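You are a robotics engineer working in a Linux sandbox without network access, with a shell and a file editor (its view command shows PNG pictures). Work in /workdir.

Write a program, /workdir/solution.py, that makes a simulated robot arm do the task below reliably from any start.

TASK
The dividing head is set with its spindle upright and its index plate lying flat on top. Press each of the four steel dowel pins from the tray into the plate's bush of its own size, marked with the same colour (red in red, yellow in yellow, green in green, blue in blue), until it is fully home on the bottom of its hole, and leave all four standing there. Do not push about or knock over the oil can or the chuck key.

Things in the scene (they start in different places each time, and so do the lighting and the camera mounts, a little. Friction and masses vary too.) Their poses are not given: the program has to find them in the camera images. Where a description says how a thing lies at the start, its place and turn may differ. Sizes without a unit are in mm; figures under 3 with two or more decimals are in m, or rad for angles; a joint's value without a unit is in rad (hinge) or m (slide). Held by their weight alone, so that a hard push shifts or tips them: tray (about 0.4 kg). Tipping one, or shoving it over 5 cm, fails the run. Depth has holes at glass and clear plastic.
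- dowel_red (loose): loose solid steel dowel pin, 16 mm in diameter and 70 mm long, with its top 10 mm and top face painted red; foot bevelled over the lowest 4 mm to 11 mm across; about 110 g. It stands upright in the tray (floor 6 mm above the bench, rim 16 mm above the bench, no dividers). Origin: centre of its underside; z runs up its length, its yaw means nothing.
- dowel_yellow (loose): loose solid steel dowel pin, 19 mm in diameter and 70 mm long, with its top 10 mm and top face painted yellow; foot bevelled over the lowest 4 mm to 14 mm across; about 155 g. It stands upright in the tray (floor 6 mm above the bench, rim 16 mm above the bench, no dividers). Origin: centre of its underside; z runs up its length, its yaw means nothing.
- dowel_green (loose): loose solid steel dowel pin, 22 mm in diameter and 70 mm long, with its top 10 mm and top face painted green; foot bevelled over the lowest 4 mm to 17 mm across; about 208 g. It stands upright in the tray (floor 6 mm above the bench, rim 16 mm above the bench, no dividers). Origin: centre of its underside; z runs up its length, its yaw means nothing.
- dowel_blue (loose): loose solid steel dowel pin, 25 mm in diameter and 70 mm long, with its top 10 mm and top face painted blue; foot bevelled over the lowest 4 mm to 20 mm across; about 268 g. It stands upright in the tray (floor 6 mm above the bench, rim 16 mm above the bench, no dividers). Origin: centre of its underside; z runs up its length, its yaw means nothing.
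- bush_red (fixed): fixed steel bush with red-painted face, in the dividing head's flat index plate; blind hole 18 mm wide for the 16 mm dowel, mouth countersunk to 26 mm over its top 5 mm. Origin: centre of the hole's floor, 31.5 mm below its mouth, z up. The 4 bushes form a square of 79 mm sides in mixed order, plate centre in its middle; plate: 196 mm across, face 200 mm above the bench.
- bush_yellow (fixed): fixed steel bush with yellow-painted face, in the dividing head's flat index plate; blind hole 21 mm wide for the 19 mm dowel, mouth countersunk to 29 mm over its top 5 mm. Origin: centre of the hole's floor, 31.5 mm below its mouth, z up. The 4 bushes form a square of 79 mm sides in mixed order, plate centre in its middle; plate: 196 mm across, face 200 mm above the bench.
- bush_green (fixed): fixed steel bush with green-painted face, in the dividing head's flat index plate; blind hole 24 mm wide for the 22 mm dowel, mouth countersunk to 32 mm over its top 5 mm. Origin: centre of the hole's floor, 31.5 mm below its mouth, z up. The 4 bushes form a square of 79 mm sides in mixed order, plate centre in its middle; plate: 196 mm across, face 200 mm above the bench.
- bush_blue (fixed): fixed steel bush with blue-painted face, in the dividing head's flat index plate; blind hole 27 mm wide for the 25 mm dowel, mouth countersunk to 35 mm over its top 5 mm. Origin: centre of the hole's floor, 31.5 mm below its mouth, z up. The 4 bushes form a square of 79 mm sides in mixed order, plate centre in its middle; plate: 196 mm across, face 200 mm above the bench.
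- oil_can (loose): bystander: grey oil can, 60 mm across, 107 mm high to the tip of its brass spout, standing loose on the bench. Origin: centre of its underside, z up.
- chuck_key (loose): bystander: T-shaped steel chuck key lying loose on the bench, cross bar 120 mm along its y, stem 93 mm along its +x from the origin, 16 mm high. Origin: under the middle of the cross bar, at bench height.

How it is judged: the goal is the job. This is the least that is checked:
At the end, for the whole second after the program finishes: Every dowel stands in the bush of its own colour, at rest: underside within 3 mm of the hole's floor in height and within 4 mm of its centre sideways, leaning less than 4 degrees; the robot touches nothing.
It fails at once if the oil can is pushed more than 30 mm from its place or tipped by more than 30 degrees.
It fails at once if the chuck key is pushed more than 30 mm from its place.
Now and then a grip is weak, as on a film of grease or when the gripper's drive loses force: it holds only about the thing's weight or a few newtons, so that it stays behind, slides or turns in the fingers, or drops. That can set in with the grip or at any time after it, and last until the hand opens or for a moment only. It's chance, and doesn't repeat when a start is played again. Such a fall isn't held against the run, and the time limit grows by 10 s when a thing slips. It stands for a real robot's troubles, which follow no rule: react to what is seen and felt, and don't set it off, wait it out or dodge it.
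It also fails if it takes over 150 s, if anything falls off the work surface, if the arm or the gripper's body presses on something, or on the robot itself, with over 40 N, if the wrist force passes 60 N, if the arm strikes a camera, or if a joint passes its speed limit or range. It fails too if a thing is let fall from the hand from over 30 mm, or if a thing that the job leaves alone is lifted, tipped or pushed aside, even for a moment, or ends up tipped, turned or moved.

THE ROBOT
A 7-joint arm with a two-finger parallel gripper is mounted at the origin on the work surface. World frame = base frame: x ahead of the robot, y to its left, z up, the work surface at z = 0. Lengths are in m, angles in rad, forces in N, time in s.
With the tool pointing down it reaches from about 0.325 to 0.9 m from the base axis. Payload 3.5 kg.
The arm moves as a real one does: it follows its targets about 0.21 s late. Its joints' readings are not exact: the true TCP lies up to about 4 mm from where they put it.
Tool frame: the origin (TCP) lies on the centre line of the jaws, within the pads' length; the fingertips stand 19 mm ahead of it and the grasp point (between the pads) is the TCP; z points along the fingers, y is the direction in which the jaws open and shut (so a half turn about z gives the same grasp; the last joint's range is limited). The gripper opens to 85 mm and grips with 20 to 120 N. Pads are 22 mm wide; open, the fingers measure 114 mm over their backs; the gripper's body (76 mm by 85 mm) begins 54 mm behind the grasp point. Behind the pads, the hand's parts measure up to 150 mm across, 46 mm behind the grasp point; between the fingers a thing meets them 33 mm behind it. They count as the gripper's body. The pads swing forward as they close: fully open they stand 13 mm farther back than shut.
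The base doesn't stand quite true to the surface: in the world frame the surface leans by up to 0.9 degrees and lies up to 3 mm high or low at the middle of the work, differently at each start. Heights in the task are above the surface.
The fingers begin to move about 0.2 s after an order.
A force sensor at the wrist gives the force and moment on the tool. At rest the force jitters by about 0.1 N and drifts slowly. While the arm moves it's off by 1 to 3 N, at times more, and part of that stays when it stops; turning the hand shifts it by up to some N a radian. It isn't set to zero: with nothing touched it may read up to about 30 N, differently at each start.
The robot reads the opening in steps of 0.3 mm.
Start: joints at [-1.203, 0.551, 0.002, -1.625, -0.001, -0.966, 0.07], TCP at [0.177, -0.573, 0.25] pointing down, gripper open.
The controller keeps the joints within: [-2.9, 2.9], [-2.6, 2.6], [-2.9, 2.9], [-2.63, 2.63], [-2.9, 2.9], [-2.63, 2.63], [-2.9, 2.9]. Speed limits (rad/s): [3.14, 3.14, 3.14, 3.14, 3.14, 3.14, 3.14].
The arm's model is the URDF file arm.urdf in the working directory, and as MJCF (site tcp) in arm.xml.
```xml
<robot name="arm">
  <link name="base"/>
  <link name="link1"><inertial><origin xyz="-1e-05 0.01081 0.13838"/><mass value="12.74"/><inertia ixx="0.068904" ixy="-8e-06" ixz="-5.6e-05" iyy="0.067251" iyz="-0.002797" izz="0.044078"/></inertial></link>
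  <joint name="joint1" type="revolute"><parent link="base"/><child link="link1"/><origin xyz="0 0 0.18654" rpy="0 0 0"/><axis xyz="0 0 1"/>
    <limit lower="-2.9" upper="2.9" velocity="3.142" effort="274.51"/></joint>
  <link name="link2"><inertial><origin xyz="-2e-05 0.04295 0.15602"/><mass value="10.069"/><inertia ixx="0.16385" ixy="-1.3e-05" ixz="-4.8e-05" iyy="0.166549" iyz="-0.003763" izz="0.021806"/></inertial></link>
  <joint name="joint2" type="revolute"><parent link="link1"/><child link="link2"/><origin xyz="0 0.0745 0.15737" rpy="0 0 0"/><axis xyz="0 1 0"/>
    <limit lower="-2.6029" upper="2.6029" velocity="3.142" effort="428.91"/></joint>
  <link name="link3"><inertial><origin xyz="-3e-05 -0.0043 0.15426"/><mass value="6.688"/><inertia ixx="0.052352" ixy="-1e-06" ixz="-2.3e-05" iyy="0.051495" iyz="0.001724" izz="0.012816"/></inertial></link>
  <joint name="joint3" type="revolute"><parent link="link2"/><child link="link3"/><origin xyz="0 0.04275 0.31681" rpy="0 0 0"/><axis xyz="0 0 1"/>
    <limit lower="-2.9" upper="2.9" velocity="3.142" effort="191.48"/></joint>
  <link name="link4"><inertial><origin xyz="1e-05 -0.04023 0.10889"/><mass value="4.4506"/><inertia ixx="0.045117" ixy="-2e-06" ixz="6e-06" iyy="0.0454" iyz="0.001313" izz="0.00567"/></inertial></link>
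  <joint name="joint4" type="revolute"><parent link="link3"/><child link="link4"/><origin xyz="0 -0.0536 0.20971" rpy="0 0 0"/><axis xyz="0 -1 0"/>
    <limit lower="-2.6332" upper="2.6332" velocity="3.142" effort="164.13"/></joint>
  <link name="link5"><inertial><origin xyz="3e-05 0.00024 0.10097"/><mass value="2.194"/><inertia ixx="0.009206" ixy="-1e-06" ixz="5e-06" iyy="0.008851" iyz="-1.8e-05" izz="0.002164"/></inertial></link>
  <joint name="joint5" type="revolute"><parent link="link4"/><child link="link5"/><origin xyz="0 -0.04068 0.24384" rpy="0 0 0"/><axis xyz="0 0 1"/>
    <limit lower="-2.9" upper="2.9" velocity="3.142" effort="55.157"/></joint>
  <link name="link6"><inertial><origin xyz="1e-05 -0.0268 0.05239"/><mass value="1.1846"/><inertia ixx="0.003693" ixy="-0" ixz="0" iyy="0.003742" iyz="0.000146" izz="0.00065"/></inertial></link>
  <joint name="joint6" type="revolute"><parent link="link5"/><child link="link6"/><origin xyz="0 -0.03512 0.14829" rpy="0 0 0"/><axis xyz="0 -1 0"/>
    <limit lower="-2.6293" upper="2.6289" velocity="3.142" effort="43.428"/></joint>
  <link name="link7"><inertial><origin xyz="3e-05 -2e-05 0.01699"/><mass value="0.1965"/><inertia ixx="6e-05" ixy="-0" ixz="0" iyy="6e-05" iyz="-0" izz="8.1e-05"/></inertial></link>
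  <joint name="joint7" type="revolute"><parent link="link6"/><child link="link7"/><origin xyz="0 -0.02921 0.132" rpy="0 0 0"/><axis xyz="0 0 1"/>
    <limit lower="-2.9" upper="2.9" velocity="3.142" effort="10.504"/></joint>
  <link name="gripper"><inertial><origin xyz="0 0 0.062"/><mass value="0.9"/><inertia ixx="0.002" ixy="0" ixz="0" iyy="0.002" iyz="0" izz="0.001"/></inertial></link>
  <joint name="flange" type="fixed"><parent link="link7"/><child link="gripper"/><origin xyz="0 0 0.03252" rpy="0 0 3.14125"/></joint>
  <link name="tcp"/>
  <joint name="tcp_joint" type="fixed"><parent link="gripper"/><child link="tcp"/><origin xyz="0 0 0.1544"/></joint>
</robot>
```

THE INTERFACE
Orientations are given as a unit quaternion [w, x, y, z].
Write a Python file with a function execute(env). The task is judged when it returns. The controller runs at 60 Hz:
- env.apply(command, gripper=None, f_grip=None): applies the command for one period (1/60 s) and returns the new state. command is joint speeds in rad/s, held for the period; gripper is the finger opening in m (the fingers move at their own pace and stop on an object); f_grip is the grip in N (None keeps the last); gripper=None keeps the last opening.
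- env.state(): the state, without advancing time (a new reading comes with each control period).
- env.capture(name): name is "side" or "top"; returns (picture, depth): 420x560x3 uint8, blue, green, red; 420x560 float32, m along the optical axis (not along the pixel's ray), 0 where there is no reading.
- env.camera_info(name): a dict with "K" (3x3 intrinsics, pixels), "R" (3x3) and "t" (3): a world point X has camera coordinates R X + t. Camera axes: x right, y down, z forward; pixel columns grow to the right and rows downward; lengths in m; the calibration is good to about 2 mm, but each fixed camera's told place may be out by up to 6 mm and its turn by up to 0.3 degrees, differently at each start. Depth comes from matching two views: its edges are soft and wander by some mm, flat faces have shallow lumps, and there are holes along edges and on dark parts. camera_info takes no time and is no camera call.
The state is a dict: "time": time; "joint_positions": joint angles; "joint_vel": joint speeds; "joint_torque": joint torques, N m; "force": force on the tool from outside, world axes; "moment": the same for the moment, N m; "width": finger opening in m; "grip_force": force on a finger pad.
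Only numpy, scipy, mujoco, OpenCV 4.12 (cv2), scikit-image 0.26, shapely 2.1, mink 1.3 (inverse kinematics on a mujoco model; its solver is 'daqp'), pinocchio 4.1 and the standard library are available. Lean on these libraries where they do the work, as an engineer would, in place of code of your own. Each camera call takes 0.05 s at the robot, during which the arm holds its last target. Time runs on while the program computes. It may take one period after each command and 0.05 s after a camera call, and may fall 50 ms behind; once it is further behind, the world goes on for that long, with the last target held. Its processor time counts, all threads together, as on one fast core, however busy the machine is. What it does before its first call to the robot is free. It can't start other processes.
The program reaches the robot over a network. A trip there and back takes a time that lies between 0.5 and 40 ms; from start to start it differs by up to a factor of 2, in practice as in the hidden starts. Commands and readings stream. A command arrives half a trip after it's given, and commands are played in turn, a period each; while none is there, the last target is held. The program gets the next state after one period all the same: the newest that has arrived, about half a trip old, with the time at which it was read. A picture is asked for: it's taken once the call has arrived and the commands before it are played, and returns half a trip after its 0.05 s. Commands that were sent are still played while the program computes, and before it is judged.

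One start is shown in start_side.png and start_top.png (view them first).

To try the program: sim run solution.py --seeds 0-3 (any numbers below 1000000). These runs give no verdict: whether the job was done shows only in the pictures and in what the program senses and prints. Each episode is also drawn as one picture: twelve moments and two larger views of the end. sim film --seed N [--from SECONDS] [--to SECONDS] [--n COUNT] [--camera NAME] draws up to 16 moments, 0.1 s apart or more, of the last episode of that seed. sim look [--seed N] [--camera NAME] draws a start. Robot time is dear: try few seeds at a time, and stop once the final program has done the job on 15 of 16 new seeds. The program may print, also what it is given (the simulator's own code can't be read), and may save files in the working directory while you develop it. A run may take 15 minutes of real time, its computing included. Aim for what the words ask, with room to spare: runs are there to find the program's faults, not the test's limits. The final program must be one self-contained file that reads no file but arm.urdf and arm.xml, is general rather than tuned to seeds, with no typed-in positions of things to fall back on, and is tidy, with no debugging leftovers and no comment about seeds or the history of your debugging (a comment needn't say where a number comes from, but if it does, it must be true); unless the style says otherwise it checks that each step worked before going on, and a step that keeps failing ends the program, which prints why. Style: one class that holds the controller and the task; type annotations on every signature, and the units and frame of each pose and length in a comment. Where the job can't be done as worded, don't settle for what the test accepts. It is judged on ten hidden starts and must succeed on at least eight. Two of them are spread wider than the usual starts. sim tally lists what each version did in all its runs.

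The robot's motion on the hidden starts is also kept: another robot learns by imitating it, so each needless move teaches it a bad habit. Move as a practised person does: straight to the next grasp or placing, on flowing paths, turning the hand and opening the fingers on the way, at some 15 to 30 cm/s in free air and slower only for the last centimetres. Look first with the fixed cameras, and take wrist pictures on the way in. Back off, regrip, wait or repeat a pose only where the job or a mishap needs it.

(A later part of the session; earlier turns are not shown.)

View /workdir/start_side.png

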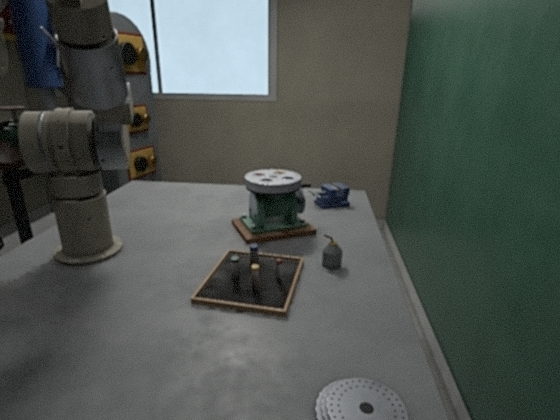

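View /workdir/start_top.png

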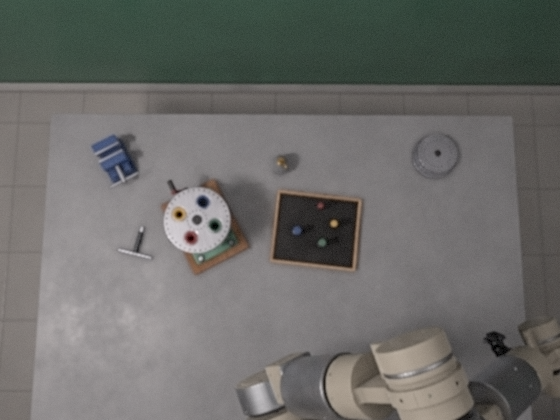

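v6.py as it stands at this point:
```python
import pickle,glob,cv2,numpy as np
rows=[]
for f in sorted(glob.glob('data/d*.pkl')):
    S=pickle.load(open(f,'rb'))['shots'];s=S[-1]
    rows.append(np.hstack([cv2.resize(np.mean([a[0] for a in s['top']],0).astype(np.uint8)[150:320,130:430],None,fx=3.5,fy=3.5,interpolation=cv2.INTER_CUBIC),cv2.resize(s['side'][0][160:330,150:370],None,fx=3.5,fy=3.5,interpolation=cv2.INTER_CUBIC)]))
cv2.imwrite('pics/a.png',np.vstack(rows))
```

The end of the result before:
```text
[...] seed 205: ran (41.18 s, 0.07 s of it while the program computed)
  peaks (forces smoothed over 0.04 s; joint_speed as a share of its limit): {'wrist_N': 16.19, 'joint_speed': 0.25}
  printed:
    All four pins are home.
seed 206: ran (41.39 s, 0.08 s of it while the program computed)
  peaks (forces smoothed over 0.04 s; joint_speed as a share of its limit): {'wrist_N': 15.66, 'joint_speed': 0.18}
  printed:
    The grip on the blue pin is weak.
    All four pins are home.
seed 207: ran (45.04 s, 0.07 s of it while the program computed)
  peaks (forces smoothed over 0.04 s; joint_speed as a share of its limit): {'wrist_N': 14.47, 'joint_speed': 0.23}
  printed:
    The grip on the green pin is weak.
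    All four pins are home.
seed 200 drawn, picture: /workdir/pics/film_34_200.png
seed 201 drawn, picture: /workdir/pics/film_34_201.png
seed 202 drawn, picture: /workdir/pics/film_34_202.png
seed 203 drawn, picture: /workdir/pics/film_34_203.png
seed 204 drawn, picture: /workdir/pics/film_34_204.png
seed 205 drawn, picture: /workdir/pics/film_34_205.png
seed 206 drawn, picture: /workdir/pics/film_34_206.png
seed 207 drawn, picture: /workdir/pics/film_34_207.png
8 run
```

```bash
cd /workdir; sim run solution.py --seeds 208-215 | grep -v drawn; cat > ends.py <<'E'
import cv2,glob,numpy as np
fs=sorted(glob.glob('pics/film_*_2[01][0-9].png'),key=lambda f:f[-7:]);ims=[]
for f in fs:
    im=cv2.resize(cv2.imread(f)[675+120:675+350,600+160:600+420],None,fx=1.9,fy=1.9,interpolation=cv2.INTER_CUBIC);cv2.putText(im,f[-7:-4],(5,20),0,.7,(0,255,255),2);ims.append(im)
cv2.imwrite('pics/a.png',np.vstack([np.hstack(ims[i:i+4]) for i in range(0,16,4)]))
E
python ends.py
```

View /workdir/pics/a.png

```text
seed 208: ran (46.08 s, 0.07 s of it while the program computed)
  peaks (forces smoothed over 0.04 s; joint_speed as a share of its limit): {'wrist_N': 13.68, 'joint_speed': 0.4}
  printed:
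    The grip on the yellow pin is weak.
    All four pins are home.
seed 209: ran (43.73 s, 0.07 s of it while the program computed)
  peaks (forces smoothed over 0.04 s; joint_speed as a share of its limit): {'wrist_N': 14.42, 'joint_speed': 0.2}
  printed:
    All four pins are home.
seed 210: ran (43.18 s, 0.07 s of it while the program computed)
  peaks (forces smoothed over 0.04 s; joint_speed as a share of its limit): {'wrist_N': 14.37, 'joint_speed': 0.33}
  printed:
    All four pins are home.
seed 211: ran (55.51 s, 0.07 s of it while the program computed)
  peaks (forces smoothed over 0.04 s; joint_speed as a share of its limit): {'wrist_N': 19.41, 'joint_speed': 0.23}
  printed:
    The grip on the blue pin is weak.
    The grip on the yellow pin is weak.
    All four pins are home.
seed 212: ran (44.04 s, 0.07 s of it while the program computed)
  peaks (forces smoothed over 0.04 s; joint_speed as a share of its limit): {'wrist_N': 16.2, 'joint_speed': 0.24}
  printed:
    All four pins are home.
seed 213: ran (45.01 s, 0.07 s of it while the program computed)
  peaks (forces smoothed over 0.04 s; joint_speed as a share of its limit): {'wrist_N': 13.15, 'joint_speed': 0.23}
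  printed:
    All four pins are home.
seed 214: ran (41.73 s, 0.06 s of it while the program computed)
  peaks (forces smoothed over 0.04 s; joint_speed as a share of its limit): {'wrist_N': 16.71, 'joint_speed': 0.19}
  printed:
    The grip on the blue pin is weak.
    All four pins are home.
seed 215: ran (58.86 s, 0.07 s of it while the program computed)
  peaks (forces smoothed over 0.04 s; joint_speed as a share of its limit): {'wrist_N': 14.92, 'joint_speed': 0.2}
  printed:
    The grip on the yellow pin is weak.
    The yellow pin slipped out of the fingers.
    All four pins are home.
8 run
```

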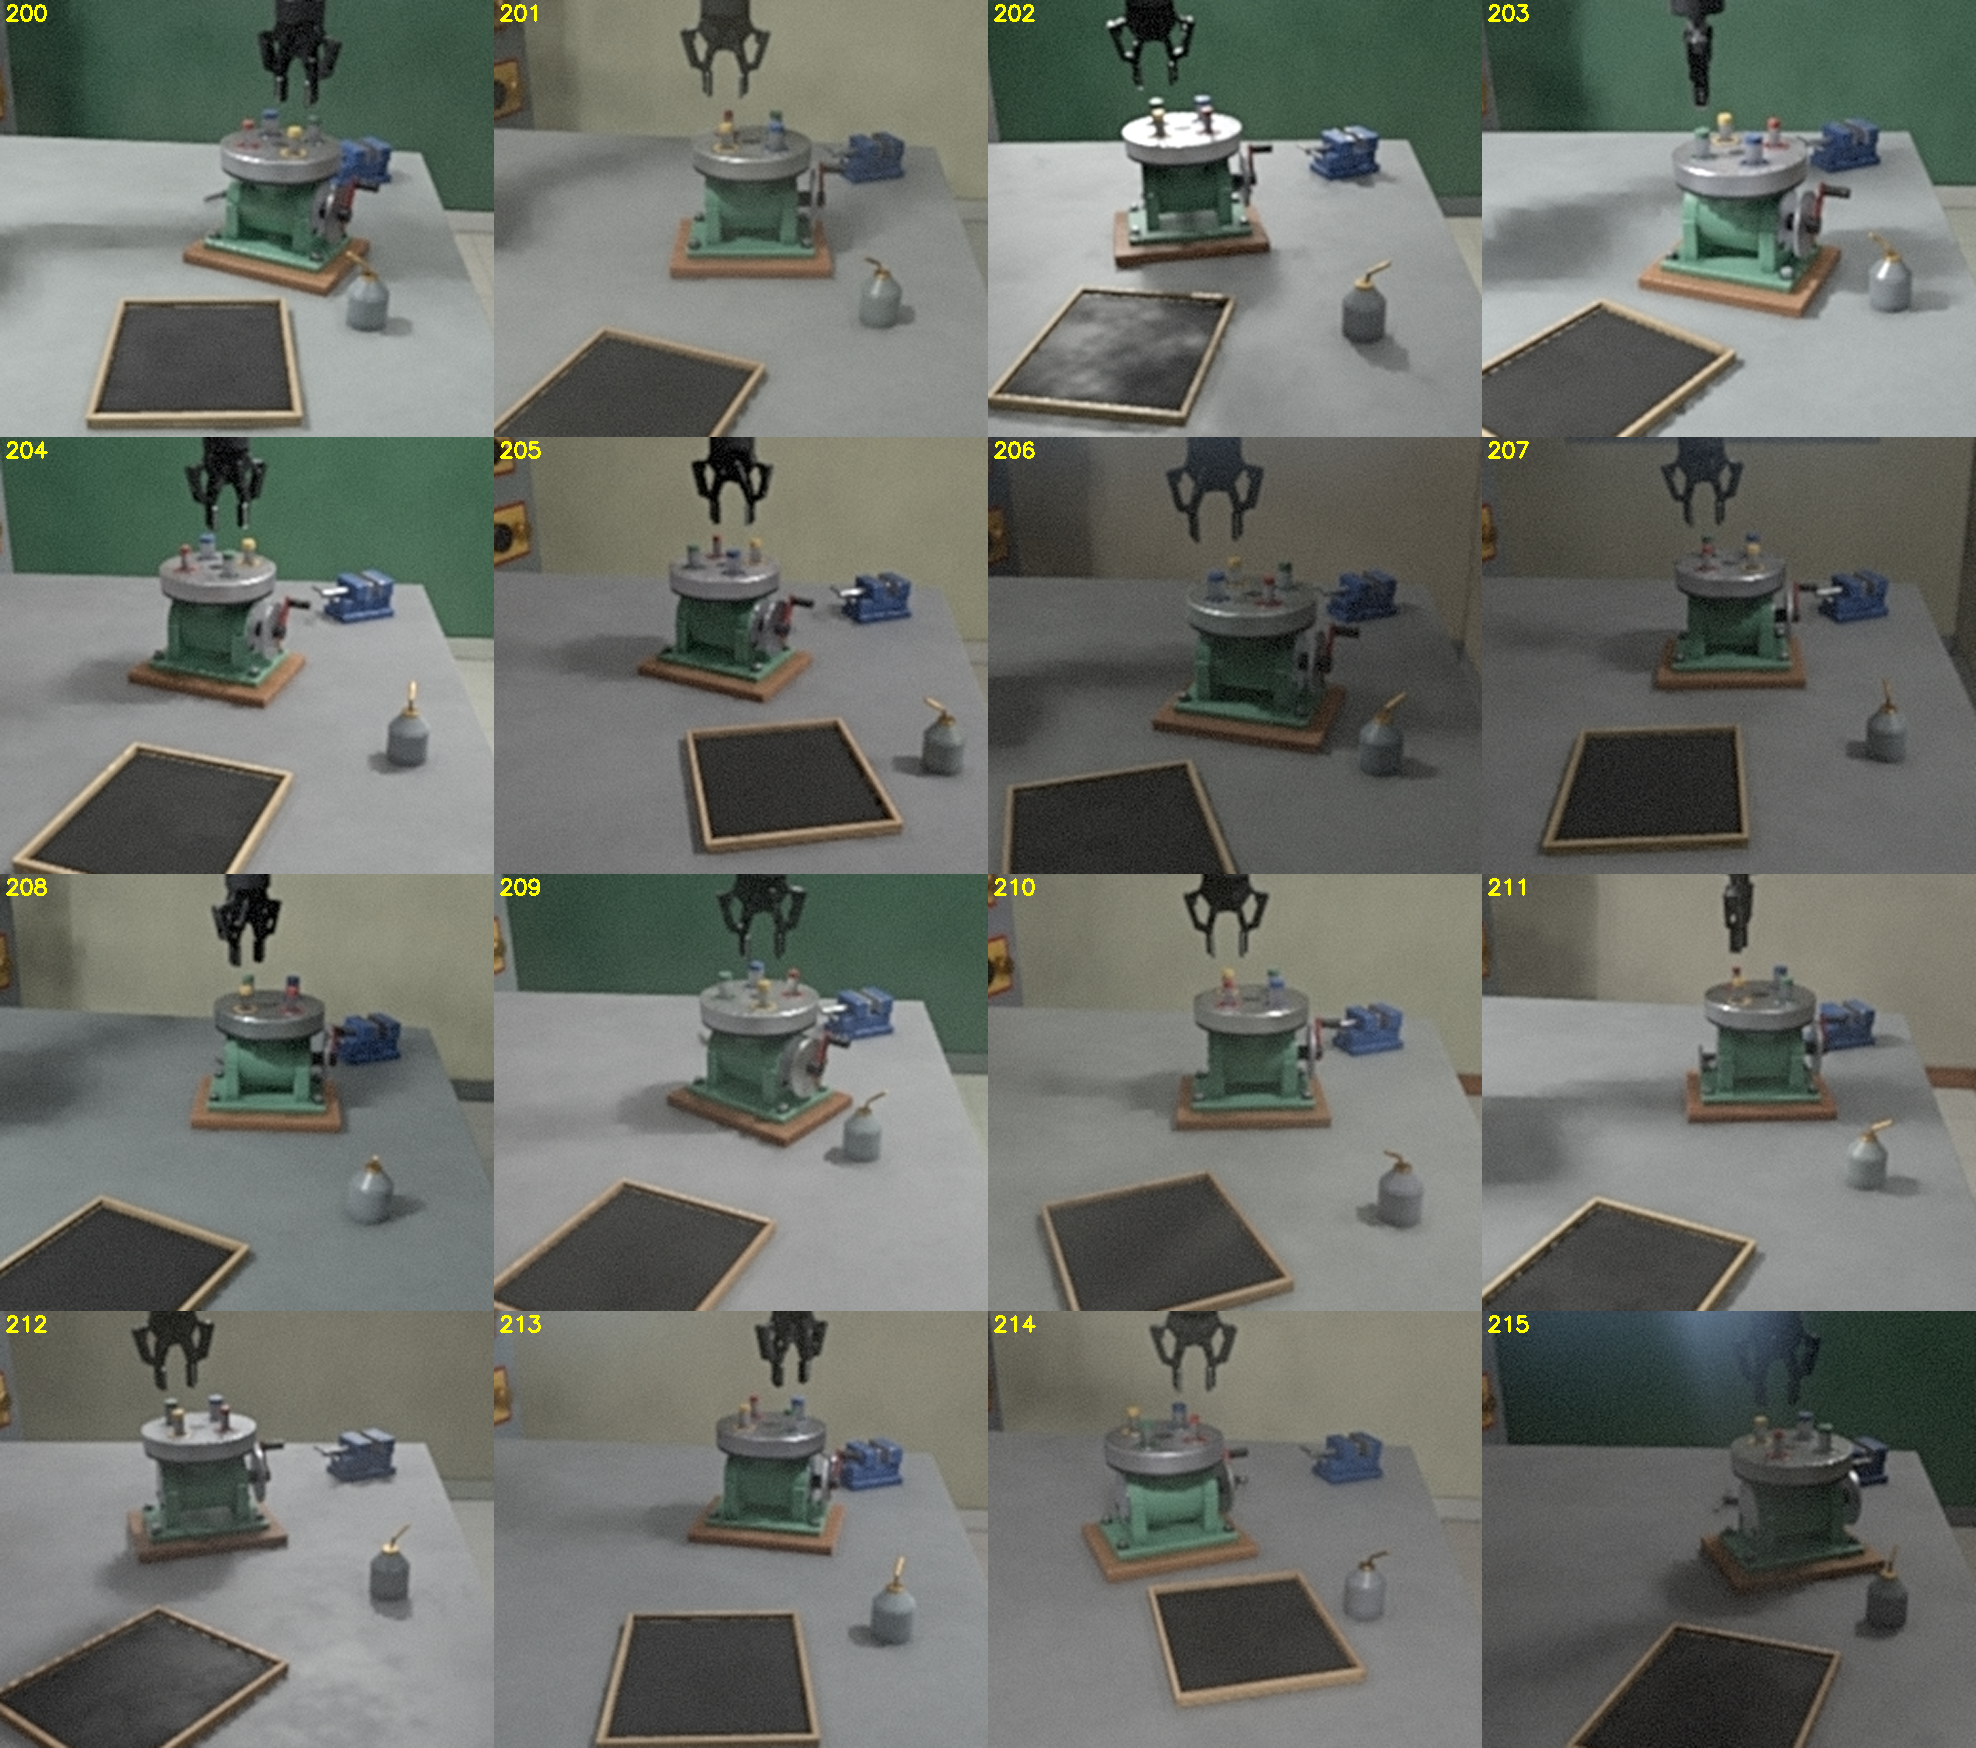

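```bash
cd /workdir; cp pics/film_*_215.png pics/c.png; sim tally | tail -12; grep -n -i -E "seed|dbg|debug|pickle" solution.py; python - <<'E'
import ast
t=ast.parse(open('solution.py').read())
for f in ast.walk(t):
    if isinstance(f,ast.FunctionDef):
        assert f.returns and all(a.annotation or a.arg=='self' for a in f.args.args),f.name
print([c.name for c in t.body if isinstance(c,ast.ClassDef)])
E
mkdir -p dev; mv $(ls *.py | grep -v '^solution.py$') looks data dev/; ls
```

View /workdir/pics/c.png

```text
version 1, grab.py: 6 runs, on seeds 0-5; peak wrist force 0 N, highest fall 0 mm, largest shift of a thing to be left alone 0 mm
version 2, ex1.py: 1 runs, on seeds 2; peak wrist force 1 N, highest fall 0 mm, largest shift of a thing to be left alone 0 mm
version 3, ex2.py: 1 runs, on seeds 2; peak wrist force 19 N, highest fall 6 mm, largest shift of a thing to be left alone 0 mm
version 4, dev.py: 4 runs, on seeds 0-3; peak wrist force 18 N, highest fall 0 mm, largest shift of a thing to be left alone 0 mm
version 5, ex3.py: 3 runs, on seeds 0-2; peak wrist force 9 N, highest fall 207 mm, largest shift of a thing to be left alone 0 mm
version 6, dev.py: 6 runs, on seeds 10-15; peak wrist force 17 N, highest fall 37 mm, largest shift of a thing to be left alone 0 mm
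version 7, dev.py: 3 runs, on seeds 20-22; peak wrist force 22 N, highest fall 178 mm, largest shift of a thing to be left alone 0 mm
version 8, dev.py: 2 runs, on seeds 109-110; peak wrist force 16 N, highest fall 38 mm, largest shift of a thing to be left alone 0 mm
version 9, solution.py as it stands: 16 runs, on seeds 200-215; peak wrist force 19 N, highest fall 8 mm, largest shift of a thing to be left alone 0 mm
['DowelFitter']
arm.urdf
arm.xml
dev
pics
solution.py
start_side.png
start_top.png
```

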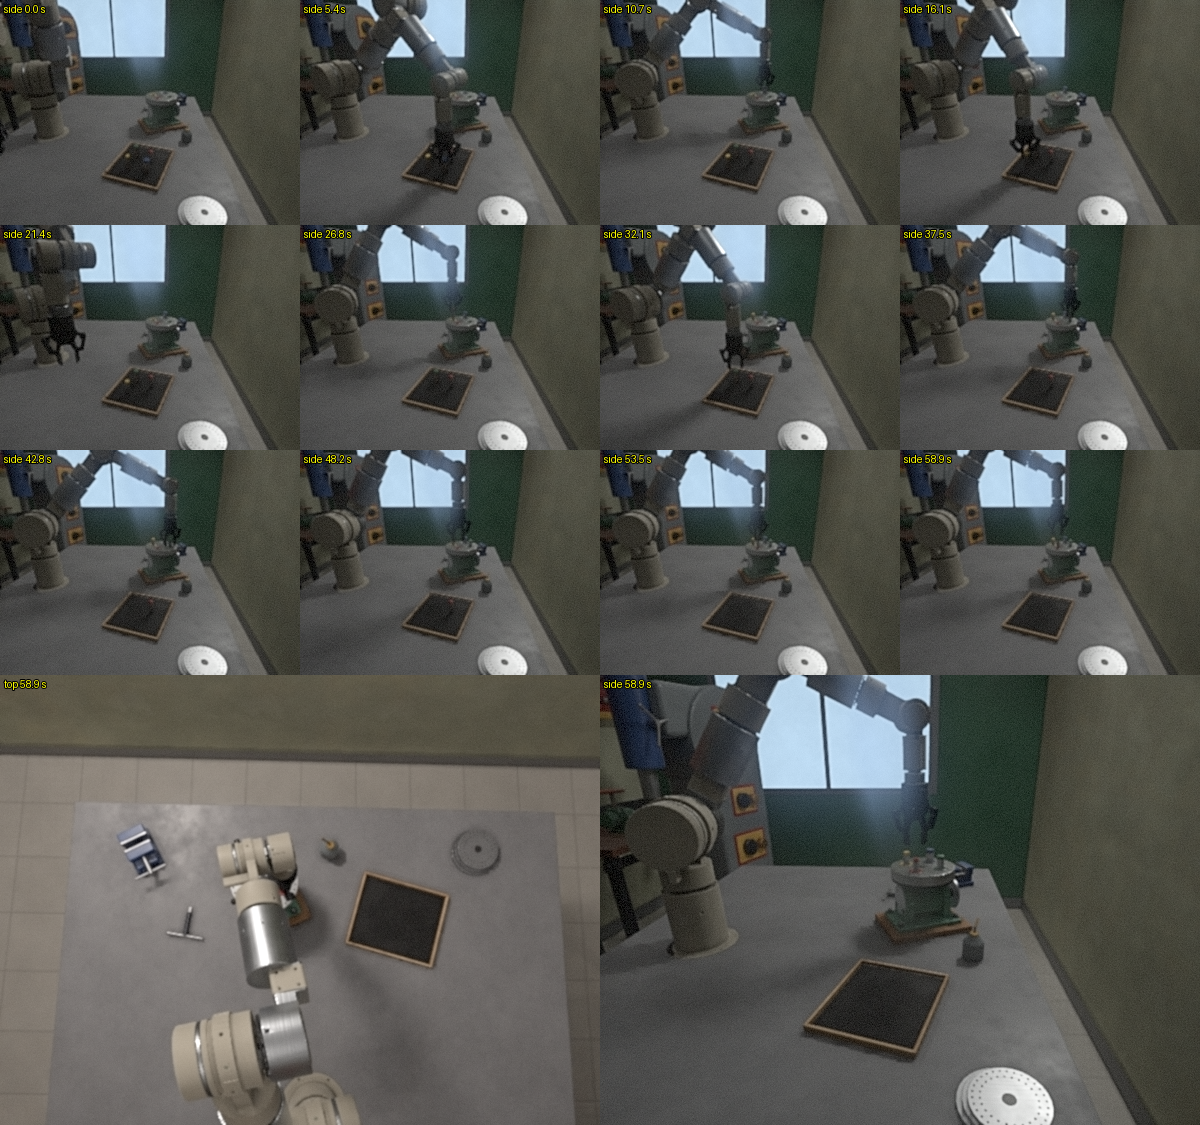

